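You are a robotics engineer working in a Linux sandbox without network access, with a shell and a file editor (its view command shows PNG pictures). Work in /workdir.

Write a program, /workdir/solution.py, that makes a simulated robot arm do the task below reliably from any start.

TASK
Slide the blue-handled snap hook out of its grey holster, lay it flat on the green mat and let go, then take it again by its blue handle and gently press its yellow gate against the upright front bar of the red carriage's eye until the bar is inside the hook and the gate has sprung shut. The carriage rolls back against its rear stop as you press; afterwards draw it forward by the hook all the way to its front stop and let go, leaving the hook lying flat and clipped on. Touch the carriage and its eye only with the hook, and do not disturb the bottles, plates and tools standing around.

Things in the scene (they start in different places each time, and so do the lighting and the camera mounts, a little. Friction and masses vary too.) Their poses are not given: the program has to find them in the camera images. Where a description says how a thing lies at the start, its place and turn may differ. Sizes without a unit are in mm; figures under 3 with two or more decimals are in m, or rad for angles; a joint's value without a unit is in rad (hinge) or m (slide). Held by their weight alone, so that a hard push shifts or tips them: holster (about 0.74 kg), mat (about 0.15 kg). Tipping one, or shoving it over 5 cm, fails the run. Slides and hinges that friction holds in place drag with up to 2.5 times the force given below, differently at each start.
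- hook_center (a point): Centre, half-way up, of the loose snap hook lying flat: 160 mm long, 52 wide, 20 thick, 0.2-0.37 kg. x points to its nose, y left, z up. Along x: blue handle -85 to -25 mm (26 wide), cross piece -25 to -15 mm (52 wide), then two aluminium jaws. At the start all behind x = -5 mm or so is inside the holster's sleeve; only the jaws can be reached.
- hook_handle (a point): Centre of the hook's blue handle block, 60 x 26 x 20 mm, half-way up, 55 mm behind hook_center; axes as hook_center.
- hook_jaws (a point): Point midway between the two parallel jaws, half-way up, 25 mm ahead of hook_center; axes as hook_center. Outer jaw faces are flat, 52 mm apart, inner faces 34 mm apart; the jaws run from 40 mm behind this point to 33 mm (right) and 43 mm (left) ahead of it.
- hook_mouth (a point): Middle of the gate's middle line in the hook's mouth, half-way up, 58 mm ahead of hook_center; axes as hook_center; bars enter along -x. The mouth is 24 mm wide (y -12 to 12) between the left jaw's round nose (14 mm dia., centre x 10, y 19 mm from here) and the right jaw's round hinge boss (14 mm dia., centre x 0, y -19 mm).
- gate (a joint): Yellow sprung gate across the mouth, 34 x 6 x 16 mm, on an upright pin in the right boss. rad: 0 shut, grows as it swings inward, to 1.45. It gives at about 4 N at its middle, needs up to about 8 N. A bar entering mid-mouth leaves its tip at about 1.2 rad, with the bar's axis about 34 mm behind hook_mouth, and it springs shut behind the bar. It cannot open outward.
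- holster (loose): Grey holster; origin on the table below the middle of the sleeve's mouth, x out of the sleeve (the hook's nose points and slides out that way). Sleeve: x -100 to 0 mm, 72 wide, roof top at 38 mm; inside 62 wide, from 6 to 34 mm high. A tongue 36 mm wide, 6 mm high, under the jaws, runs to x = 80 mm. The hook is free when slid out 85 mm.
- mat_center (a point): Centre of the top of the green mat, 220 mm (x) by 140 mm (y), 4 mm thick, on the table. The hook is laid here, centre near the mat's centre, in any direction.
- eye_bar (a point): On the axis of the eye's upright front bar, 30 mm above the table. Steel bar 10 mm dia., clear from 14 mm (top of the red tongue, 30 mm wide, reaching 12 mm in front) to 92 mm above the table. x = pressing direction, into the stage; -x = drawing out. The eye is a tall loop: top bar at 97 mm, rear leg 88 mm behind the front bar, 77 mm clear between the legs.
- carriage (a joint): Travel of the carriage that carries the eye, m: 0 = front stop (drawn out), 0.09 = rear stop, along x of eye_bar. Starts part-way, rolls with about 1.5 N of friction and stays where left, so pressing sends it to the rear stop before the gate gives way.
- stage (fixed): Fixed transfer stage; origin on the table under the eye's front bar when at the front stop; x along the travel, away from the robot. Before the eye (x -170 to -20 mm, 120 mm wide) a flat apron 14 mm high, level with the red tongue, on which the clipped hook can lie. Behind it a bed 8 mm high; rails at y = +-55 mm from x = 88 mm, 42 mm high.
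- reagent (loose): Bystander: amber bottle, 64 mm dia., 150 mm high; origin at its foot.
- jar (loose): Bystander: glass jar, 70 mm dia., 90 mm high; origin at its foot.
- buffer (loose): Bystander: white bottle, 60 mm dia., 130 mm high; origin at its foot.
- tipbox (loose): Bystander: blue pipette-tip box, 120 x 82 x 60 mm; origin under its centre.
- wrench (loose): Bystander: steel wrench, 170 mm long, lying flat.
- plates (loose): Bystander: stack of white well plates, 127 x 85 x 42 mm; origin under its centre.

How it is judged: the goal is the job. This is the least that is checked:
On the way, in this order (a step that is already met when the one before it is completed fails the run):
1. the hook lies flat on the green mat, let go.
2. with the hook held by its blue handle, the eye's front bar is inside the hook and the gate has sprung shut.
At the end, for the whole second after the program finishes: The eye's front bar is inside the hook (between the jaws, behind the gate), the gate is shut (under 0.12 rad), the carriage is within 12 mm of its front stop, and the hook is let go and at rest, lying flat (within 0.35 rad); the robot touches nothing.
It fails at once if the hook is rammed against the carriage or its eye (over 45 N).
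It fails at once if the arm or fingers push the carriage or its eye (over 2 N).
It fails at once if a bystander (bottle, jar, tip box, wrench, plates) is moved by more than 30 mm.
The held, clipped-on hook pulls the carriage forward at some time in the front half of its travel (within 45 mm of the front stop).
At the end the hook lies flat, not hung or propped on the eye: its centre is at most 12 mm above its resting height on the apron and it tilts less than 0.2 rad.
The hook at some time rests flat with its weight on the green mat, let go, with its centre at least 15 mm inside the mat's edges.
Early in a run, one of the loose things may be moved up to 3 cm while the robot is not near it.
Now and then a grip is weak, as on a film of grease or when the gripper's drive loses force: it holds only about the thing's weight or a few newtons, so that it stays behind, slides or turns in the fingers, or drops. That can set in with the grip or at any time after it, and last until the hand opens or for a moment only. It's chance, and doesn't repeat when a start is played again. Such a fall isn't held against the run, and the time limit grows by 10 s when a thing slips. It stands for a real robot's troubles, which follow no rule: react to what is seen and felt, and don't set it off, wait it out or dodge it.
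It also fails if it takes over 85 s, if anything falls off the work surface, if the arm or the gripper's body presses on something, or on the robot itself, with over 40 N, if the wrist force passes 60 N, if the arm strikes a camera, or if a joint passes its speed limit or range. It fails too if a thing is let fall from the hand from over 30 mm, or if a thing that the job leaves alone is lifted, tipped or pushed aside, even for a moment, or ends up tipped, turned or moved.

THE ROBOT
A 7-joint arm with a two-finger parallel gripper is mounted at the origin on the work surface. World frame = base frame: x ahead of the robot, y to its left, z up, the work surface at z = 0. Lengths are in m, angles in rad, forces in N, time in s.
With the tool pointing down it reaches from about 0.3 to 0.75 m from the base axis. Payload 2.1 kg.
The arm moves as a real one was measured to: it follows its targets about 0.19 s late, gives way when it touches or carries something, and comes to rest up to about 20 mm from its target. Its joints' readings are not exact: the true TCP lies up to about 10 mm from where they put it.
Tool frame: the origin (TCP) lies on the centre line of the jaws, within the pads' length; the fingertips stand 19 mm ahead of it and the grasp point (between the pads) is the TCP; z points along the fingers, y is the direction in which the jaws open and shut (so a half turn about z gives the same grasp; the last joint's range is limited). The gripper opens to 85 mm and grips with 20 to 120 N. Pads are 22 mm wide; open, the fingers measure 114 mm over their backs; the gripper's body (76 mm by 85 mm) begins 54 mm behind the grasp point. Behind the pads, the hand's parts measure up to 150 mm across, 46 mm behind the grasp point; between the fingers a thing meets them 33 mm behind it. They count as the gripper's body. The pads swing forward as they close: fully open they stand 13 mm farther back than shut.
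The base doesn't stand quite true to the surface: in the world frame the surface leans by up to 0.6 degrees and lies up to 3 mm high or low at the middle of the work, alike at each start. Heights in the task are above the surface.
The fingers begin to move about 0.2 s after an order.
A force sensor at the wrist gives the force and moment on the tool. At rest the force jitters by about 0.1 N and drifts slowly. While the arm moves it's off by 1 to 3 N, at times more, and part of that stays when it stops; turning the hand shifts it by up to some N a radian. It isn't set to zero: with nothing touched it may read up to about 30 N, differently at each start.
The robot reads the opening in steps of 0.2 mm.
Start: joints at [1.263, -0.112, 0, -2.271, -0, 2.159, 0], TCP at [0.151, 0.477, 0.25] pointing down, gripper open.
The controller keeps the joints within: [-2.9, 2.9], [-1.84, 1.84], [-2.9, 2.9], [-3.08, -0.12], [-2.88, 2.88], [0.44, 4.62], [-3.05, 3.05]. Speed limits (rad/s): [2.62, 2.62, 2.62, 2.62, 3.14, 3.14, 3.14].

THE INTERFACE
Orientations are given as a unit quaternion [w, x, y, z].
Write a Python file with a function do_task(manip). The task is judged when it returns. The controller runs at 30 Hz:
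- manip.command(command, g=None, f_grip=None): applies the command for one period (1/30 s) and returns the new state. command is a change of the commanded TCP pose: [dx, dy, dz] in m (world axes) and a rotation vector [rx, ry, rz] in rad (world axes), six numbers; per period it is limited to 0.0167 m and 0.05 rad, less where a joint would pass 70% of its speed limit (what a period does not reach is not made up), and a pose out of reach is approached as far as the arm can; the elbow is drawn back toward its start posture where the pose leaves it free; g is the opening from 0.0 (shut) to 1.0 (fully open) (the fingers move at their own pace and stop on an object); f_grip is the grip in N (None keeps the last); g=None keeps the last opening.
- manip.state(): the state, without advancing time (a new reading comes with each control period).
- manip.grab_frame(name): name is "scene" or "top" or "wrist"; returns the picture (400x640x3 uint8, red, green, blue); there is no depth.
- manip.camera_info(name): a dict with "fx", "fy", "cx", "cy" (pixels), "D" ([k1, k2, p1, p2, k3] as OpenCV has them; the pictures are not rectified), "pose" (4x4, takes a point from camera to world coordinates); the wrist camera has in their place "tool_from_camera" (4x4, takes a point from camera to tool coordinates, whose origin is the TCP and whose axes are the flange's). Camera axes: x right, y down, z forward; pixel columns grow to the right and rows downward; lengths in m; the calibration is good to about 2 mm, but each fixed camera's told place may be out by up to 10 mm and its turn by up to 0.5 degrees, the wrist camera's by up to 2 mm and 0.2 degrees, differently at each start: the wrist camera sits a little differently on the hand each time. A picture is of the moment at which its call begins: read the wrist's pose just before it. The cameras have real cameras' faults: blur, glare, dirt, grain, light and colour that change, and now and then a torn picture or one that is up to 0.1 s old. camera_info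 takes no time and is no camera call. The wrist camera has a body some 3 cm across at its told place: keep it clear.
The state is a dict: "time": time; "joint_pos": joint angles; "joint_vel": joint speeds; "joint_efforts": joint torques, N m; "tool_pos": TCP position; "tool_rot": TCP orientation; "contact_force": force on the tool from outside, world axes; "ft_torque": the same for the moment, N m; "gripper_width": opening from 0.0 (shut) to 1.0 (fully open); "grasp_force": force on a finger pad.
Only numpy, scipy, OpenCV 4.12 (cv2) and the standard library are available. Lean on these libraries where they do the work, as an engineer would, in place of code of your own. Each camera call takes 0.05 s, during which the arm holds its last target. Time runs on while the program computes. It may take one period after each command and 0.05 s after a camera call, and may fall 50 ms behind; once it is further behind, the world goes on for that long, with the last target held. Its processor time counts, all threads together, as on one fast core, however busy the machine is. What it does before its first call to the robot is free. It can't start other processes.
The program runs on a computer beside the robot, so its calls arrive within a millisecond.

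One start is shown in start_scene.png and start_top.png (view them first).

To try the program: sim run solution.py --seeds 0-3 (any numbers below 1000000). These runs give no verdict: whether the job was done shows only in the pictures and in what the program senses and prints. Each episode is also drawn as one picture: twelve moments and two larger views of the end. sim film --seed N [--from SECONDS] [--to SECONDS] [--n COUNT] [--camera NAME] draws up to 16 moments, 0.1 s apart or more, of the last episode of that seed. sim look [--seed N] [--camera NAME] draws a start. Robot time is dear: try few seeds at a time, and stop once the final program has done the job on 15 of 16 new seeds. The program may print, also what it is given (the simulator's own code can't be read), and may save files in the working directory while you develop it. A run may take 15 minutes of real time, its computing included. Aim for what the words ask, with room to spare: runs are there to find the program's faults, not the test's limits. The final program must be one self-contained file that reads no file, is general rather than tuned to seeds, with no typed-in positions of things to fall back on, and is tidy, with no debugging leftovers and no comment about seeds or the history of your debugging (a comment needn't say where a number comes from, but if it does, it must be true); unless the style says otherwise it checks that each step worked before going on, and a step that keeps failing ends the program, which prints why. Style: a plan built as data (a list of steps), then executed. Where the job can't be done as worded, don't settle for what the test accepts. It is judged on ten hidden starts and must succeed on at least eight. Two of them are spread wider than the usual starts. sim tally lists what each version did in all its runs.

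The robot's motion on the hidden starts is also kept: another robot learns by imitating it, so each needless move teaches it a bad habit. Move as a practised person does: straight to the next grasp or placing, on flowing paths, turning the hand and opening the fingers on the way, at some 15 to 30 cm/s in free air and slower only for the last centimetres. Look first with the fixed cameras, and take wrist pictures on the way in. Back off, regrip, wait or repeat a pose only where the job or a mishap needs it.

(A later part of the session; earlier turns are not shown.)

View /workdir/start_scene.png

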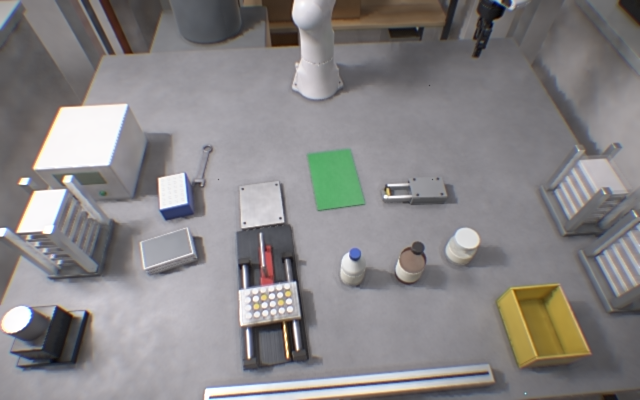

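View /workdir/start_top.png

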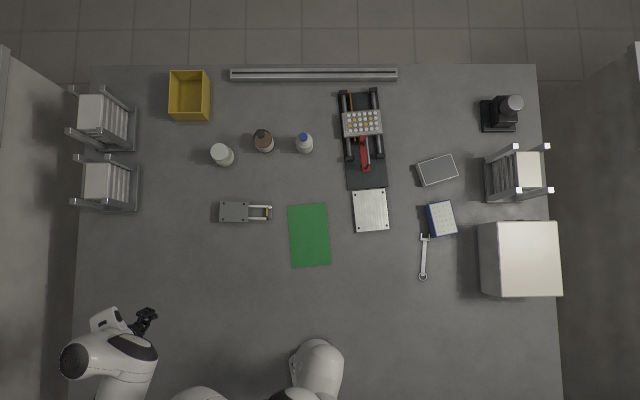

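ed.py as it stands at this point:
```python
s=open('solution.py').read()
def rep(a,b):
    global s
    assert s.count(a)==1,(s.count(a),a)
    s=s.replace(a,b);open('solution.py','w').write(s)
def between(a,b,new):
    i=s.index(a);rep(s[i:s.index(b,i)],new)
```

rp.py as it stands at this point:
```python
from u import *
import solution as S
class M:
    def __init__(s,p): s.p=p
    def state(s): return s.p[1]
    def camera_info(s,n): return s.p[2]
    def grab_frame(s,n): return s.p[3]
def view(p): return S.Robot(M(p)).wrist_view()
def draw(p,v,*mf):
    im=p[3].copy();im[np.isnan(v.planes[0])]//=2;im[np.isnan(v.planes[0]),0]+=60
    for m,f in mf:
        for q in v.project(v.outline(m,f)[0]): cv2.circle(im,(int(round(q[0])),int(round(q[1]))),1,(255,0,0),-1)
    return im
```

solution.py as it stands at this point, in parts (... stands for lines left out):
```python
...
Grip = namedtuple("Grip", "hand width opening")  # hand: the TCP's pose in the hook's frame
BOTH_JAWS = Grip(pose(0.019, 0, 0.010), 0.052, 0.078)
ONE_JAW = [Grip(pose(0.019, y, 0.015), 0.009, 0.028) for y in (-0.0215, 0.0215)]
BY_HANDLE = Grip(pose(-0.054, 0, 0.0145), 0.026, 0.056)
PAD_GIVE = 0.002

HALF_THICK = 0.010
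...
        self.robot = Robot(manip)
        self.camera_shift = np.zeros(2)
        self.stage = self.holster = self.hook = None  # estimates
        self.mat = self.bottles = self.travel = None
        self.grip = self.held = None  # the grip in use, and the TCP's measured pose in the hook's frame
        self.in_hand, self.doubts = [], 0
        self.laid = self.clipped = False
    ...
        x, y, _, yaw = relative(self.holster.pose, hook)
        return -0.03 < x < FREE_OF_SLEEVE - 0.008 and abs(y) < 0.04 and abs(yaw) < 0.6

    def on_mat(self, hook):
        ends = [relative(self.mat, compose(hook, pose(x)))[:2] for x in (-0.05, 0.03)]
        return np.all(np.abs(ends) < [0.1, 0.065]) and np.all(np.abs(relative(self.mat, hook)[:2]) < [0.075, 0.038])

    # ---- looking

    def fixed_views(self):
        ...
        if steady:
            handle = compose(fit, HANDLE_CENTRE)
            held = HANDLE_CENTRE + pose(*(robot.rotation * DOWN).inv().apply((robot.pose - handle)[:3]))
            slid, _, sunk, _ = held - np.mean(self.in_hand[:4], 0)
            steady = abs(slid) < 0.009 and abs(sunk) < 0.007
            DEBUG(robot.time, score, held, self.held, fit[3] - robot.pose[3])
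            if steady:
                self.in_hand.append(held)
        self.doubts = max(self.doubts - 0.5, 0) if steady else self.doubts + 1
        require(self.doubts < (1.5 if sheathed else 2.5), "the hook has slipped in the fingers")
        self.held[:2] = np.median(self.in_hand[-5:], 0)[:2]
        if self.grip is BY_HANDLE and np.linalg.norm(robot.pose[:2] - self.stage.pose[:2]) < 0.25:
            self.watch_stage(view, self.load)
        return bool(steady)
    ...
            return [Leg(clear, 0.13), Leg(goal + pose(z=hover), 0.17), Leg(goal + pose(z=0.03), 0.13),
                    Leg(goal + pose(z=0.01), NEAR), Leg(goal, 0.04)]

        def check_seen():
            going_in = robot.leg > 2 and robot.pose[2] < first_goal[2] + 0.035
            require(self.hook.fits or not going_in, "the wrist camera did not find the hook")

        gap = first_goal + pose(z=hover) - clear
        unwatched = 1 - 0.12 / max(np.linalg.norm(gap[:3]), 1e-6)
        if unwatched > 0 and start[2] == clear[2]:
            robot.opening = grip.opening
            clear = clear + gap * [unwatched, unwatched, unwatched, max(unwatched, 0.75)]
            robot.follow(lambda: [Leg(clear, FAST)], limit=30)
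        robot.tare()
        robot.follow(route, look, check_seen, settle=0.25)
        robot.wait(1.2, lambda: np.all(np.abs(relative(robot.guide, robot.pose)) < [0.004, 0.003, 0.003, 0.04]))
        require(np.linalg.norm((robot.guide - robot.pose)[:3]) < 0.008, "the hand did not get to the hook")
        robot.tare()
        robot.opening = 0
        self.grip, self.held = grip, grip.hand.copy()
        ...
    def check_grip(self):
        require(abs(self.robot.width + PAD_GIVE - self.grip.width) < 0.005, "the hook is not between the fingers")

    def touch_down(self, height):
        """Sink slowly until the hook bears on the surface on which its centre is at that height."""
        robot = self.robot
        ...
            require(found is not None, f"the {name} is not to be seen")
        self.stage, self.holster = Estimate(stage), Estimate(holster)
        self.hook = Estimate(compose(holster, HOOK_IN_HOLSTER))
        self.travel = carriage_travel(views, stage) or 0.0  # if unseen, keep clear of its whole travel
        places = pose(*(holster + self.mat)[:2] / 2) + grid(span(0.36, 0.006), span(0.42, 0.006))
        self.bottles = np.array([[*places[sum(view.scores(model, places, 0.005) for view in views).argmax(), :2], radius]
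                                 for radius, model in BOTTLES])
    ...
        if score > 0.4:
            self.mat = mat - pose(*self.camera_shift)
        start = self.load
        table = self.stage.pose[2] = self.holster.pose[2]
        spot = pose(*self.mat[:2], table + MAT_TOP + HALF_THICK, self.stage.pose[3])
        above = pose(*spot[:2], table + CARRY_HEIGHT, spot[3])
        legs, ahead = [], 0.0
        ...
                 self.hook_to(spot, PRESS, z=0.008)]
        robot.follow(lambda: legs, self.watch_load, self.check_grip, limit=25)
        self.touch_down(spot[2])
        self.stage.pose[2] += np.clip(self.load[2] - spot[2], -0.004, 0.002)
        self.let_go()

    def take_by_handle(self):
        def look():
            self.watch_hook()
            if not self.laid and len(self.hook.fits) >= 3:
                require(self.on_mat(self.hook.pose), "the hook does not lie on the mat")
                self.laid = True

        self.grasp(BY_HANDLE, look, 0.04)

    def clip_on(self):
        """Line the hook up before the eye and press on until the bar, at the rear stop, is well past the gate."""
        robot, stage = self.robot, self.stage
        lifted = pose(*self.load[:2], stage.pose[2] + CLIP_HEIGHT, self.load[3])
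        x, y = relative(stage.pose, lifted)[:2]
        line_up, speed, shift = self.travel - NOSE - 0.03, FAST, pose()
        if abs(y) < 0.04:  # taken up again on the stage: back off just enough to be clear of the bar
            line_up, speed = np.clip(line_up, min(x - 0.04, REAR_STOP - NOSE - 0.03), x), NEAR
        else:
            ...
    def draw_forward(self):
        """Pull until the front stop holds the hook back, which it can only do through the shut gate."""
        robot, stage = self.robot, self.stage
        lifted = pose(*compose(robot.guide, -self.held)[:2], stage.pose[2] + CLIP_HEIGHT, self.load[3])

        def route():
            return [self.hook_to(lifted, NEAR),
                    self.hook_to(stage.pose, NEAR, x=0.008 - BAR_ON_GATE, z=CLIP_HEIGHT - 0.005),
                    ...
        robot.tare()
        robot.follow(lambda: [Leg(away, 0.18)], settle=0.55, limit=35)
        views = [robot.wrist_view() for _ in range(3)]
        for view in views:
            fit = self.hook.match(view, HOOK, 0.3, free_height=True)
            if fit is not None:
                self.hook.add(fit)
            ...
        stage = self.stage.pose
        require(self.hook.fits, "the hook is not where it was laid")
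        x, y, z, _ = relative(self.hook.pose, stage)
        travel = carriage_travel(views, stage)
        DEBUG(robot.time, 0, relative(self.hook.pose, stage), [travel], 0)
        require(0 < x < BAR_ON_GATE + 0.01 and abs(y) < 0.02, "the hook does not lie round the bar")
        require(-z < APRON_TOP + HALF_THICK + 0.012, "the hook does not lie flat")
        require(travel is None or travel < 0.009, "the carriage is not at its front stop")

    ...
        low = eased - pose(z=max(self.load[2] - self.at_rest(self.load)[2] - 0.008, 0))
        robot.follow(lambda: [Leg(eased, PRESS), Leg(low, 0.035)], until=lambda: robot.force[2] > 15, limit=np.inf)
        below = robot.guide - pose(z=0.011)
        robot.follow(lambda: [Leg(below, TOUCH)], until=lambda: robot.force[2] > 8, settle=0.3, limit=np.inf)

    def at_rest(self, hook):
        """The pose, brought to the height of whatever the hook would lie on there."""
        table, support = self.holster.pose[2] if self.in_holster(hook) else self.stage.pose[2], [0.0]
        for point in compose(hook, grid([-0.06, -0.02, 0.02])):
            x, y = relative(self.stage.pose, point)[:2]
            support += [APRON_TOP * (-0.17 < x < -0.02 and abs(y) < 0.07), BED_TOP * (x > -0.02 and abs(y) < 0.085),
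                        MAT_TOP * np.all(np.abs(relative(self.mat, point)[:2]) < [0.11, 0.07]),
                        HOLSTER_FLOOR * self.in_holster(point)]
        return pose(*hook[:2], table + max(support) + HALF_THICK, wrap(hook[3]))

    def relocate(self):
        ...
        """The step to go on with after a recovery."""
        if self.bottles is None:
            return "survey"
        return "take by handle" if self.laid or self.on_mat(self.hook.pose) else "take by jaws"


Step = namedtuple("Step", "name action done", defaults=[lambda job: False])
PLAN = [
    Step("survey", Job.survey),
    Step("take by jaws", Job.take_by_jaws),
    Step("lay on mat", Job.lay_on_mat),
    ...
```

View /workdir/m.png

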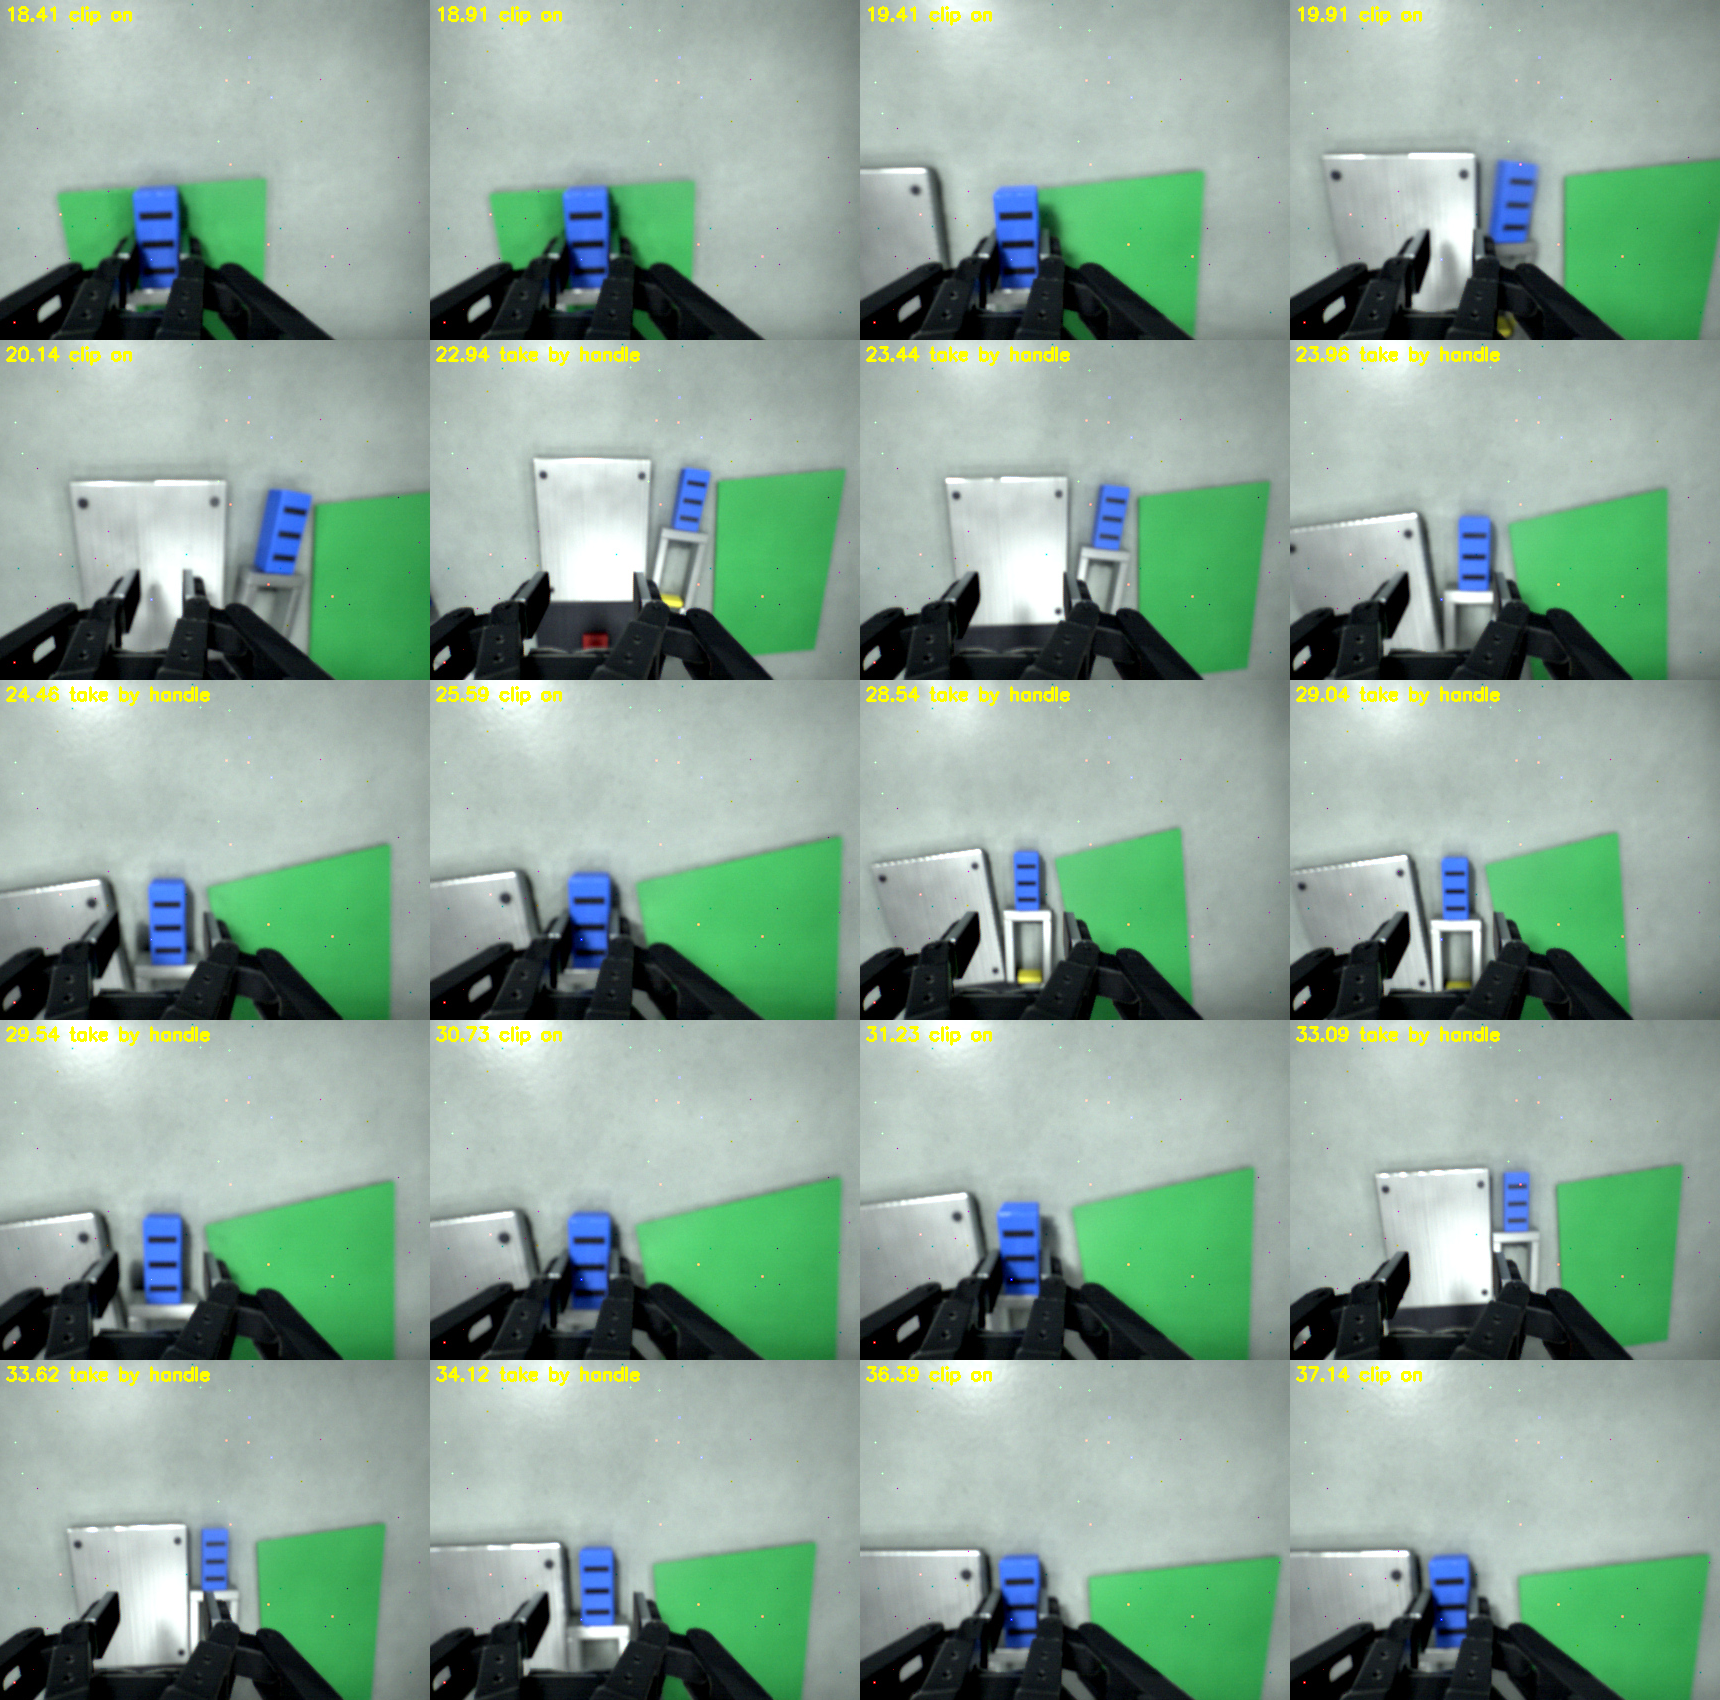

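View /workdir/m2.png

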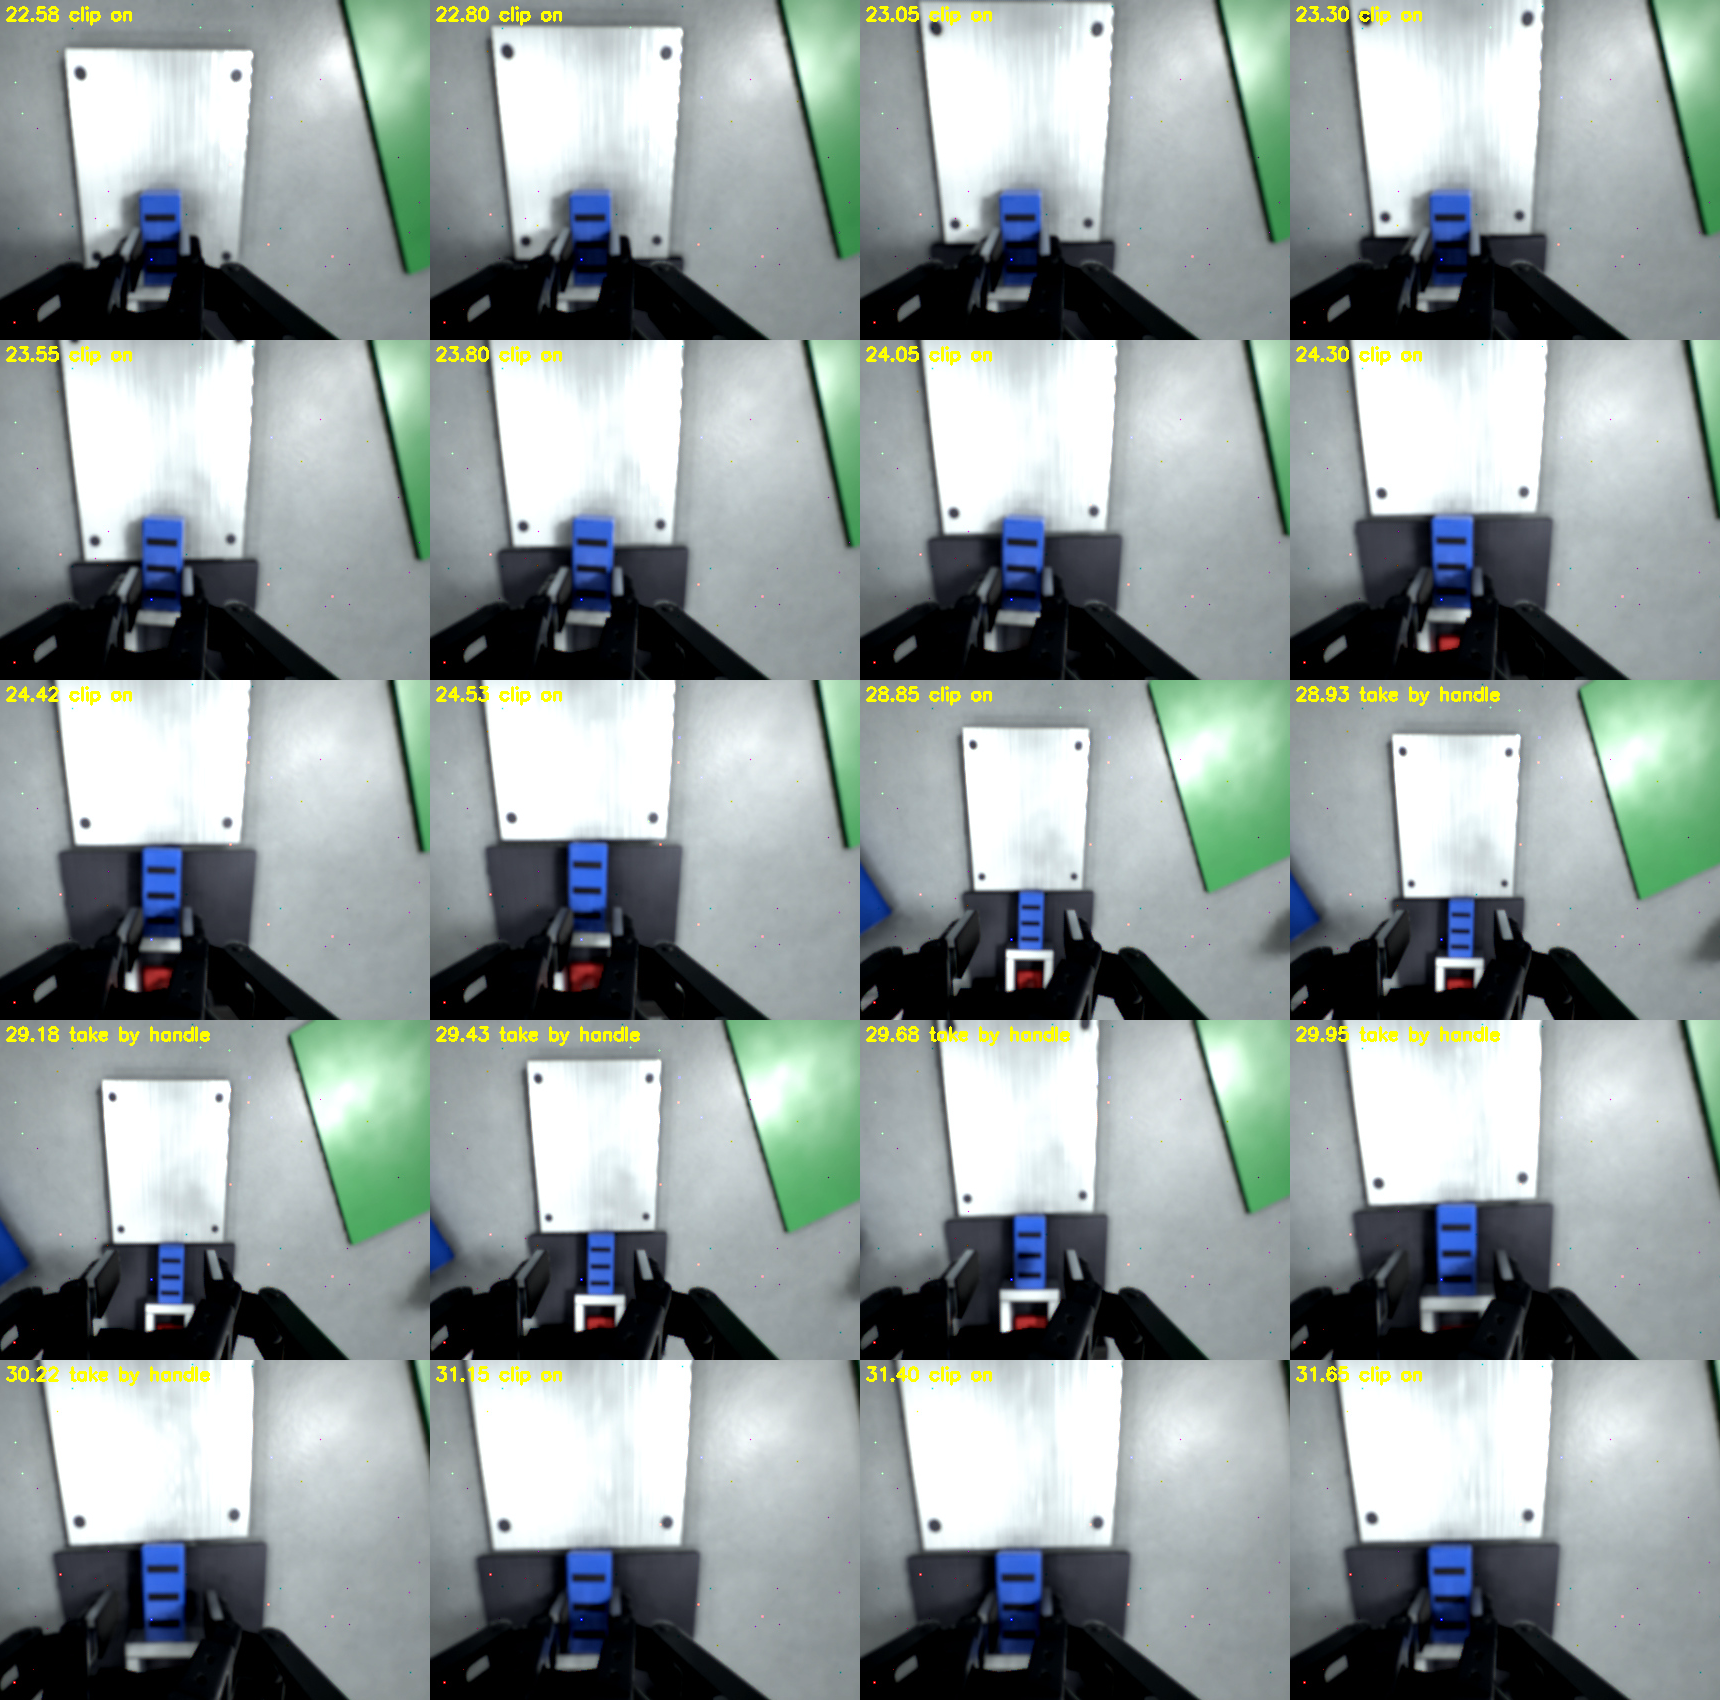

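```bash
cd /workdir; python3 - <<'E'
from ed import *
rep('self.mat = self.bottles = self.travel = None','self.mat = self.bottles = self.travel = None\n        self.table = 0.0  # its height as the arm reads it')
rep('''        table = self.stage.pose[2] = self.holster.pose[2]
''','''        table = self.table = self.holster.pose[2]
''')
rep('''        self.stage.pose[2] += np.clip(self.load[2] - spot[2], -0.004, 0.002)
''','''        self.table += np.clip(self.load[2] - spot[2], -0.004, 0.002)
''')
rep('table, support = self.holster.pose[2] if self.in_holster(hook) else self.stage.pose[2], [0.0]','support = [0.0]')
rep('table + max(support)','self.table + max(support)')
rep('''        lifted = pose(*self.load[:2], stage.pose[2] + CLIP_HEIGHT, self.load[3])
''','''        stage.pose[2] = self.table
        lifted = pose(*self.load[:2], self.table + CLIP_HEIGHT, self.load[3])
        if not self.on_mat(lifted):
            self.lift_clear(lifted)
''')
rep('''    def touch_down(''','''    def lift_clear(self, lifted):
        """Raise a hook that may have fallen beside an edge fully before it is moved sideways."""
        robot = self.robot
        robot.follow(lambda: [self.hook_to(lifted, NEAR)], until=self.check_grip, limit=25)
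        require(robot.wait(1.5, lambda: self.load[2] > lifted[2] - 0.008), "the hook did not come up")

    def touch_down(''')
rep('''stage.pose[2] + CLIP_HEIGHT, self.load[3])
''','''stage.pose[2] + CLIP_HEIGHT, self.load[3])
        if self.load[2] < lifted[2] - 0.009:
            self.lift_clear(lifted)
''')
between('        def check_seen','        gap = first','''        def landed():
            going_in = robot.leg > 2 and robot.pose[2] < first_goal[2] + 0.035
            require(self.hook.fits or not going_in, "the wrist camera did not find the hook")
            return going_in and robot.force[2] > 7

        def arrived():
            return landed() or np.all(np.abs(relative(robot.guide, robot.pose)) < [0.004, 0.003, 0.003, 0.04])

''')
between('        robot.follow(route, look, check_seen','        robot.tare()\n        robot.opening = 0','''        robot.follow(route, look, landed, settle=0.25)
        robot.wait(0.6, arrived)
        if landed():
            robot.halt()
            robot.slacken([0, 1, 2])
        miss = relative(self.hook.pose, robot.pose) - grip.hand
        require(np.all(np.abs(miss[:3]) < [0.011, 0.008, 0.009]), "the hand did not get to the hook")
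''')
rep('pose(-0.054, 0, 0.0145), 0.026, 0.056','pose(-0.055, 0, 0.0135), 0.026, 0.052')
rep('''        self.grasp(BY_HANDLE, look, 0.04)''','''        self.grasp(BY_HANDLE if self.on_mat(self.hook.pose) else BY_HANDLE_NARROWLY, look, 0.04)''')
rep('PAD_GIVE = 0.002','BY_HANDLE_NARROWLY = BY_HANDLE._replace(opening=0.042)  # for a fallen hook, which may lie beside something\nPAD_GIVE = 0.002')
rep('if self.grip is BY_HANDLE and np','if self.laid and np')
rep('''            slid, _, sunk, _ = held - np.mean(self.in_hand[:4], 0)
            steady = abs(slid) < 0.009 and abs(sunk) < 0.007
''','''            first_seen = self.in_hand[1:4]
            slid, _, sunk, _ = held - np.mean(first_seen or self.in_hand, 0)
            steady = abs(slid) < 0.009 and abs(sunk) < (0.007 if first_seen else 0.011)
''')
rep('''        robot.follow(lambda: [Leg(below, TOUCH)], until=lambda: robot.force[2] > 8, settle=0.3, limit=np.inf)
''','''        robot.follow(lambda: [Leg(below, TOUCH)], until=lambda: robot.force[2] > 8, settle=0.3, limit=np.inf)
        robot.halt()
        robot.slacken([0, 1, 2])
''')
rep('''        travel = carriage_travel(views, stage)
        DEBUG''','        DEBUG')
rep('''        for view in views:
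            fit = self.hook.match(view, HOOK, 0.3''','''        travel = carriage_travel(views, self.stage.pose)
        for view in views:
            fit = self.hook.match(view, HOOK, 0.3''')
rep('HALF_THICK + 0.012, "the hook does not lie flat"','HALF_THICK + 0.016, "the hook does not lie flat"')
rep('TRIES = 4','TRIES = 5')
between('''        def look():
            self.watch_hook()
            if not self.laid''','    def clip_on','''        def look():
            self.watch_hook()
            require(self.laid or len(self.hook.fits) < 3 or self.on_mat(self.hook.pose, slack=0.008),
                    "the hook does not lie on the mat")

        self.grasp(BY_HANDLE if self.on_mat(self.hook.pose) else BY_HANDLE_NARROWLY, look, 0.04)
        self.laid = True

''')
between('    def on_mat','    # ---- looking','''    def on_mat(self, hook, slack=0.0):
        ends = np.abs([relative(self.mat, compose(hook, pose(x)))[:2] for x in (-0.05, 0.03)])
        centre = np.abs(relative(self.mat, hook)[:2])
        return np.all(ends - slack < [0.095, 0.058]) and np.all(centre - slack < [0.07, 0.032])

''')
E
python3 - <<'E'
from rp import *
np.set_printoptions(precision=2)
I=[]
for sd in (4,10,14,13):
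  log,pics,fits,dbg=load(sd)
  P=[p for p in pics if p[4]=='take by jaws' and p[1]['time']<6];h=P[-1][5]['holster'];o=[]
  for p in P:
    v=view(p);g=S.grid(S.span(.009,.003),S.span(.009,.003),0,S.span(.04,.04))
    f,sc=v.search(S.FULL_HOLSTER,[h],g,True)
    G=S.compose(h,S.grid(S.span(.06,.004),S.span(.06,.004),0,S.span(.16,.04)));G=G[np.linalg.norm((G-h)[:,:2],axis=1)>.02]
    if f is None: continue
    o.append(f"{sc:.2f}/{v.scores(S.HOLSTER,f[None])[0]:.2f}/{v.scores(S.FULL_HOLSTER,G).max():.2f}")
    if any(p is q for q in P[-6:-1]): I.append(draw(p,v,(S.FULL_HOLSTER,f))[:320,180:540])
  print(sd,*o)
cv2.imwrite('m.png',np.vstack([np.hstack(I[i:i+5]) for i in range(0,20,5)])[...,::-1])
E
```

View /workdir/m.png

```text
4 0.10/0.19/0.10 0.22/0.40/0.13 0.39/0.67/0.17 0.50/0.71/0.24 0.57/0.71/0.26 0.62/0.71/0.26 0.55/0.68/0.23 0.53/0.66/0.22 0.48/0.60/0.21
10 0.07/0.13/0.14 0.17/0.31/0.15 0.31/0.55/0.13 0.42/0.61/0.21 0.55/0.61/0.30 0.46/0.60/0.21 0.43/0.57/0.20 0.42/0.54/0.20
14 0.05/0.10/0.12 0.21/0.37/0.15 0.33/0.59/0.19 0.47/0.72/0.22 0.54/0.70/0.25 0.49/0.70/0.22 0.48/0.66/0.23 0.47/0.59/0.22
13 0.08/0.03/0.17 0.25/0.20/0.17 0.34/0.34/0.17 0.61/0.64/0.21 0.71/0.61/0.28 0.74/0.65/0.31 0.72/0.64/0.31 0.61/0.56/0.28
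```

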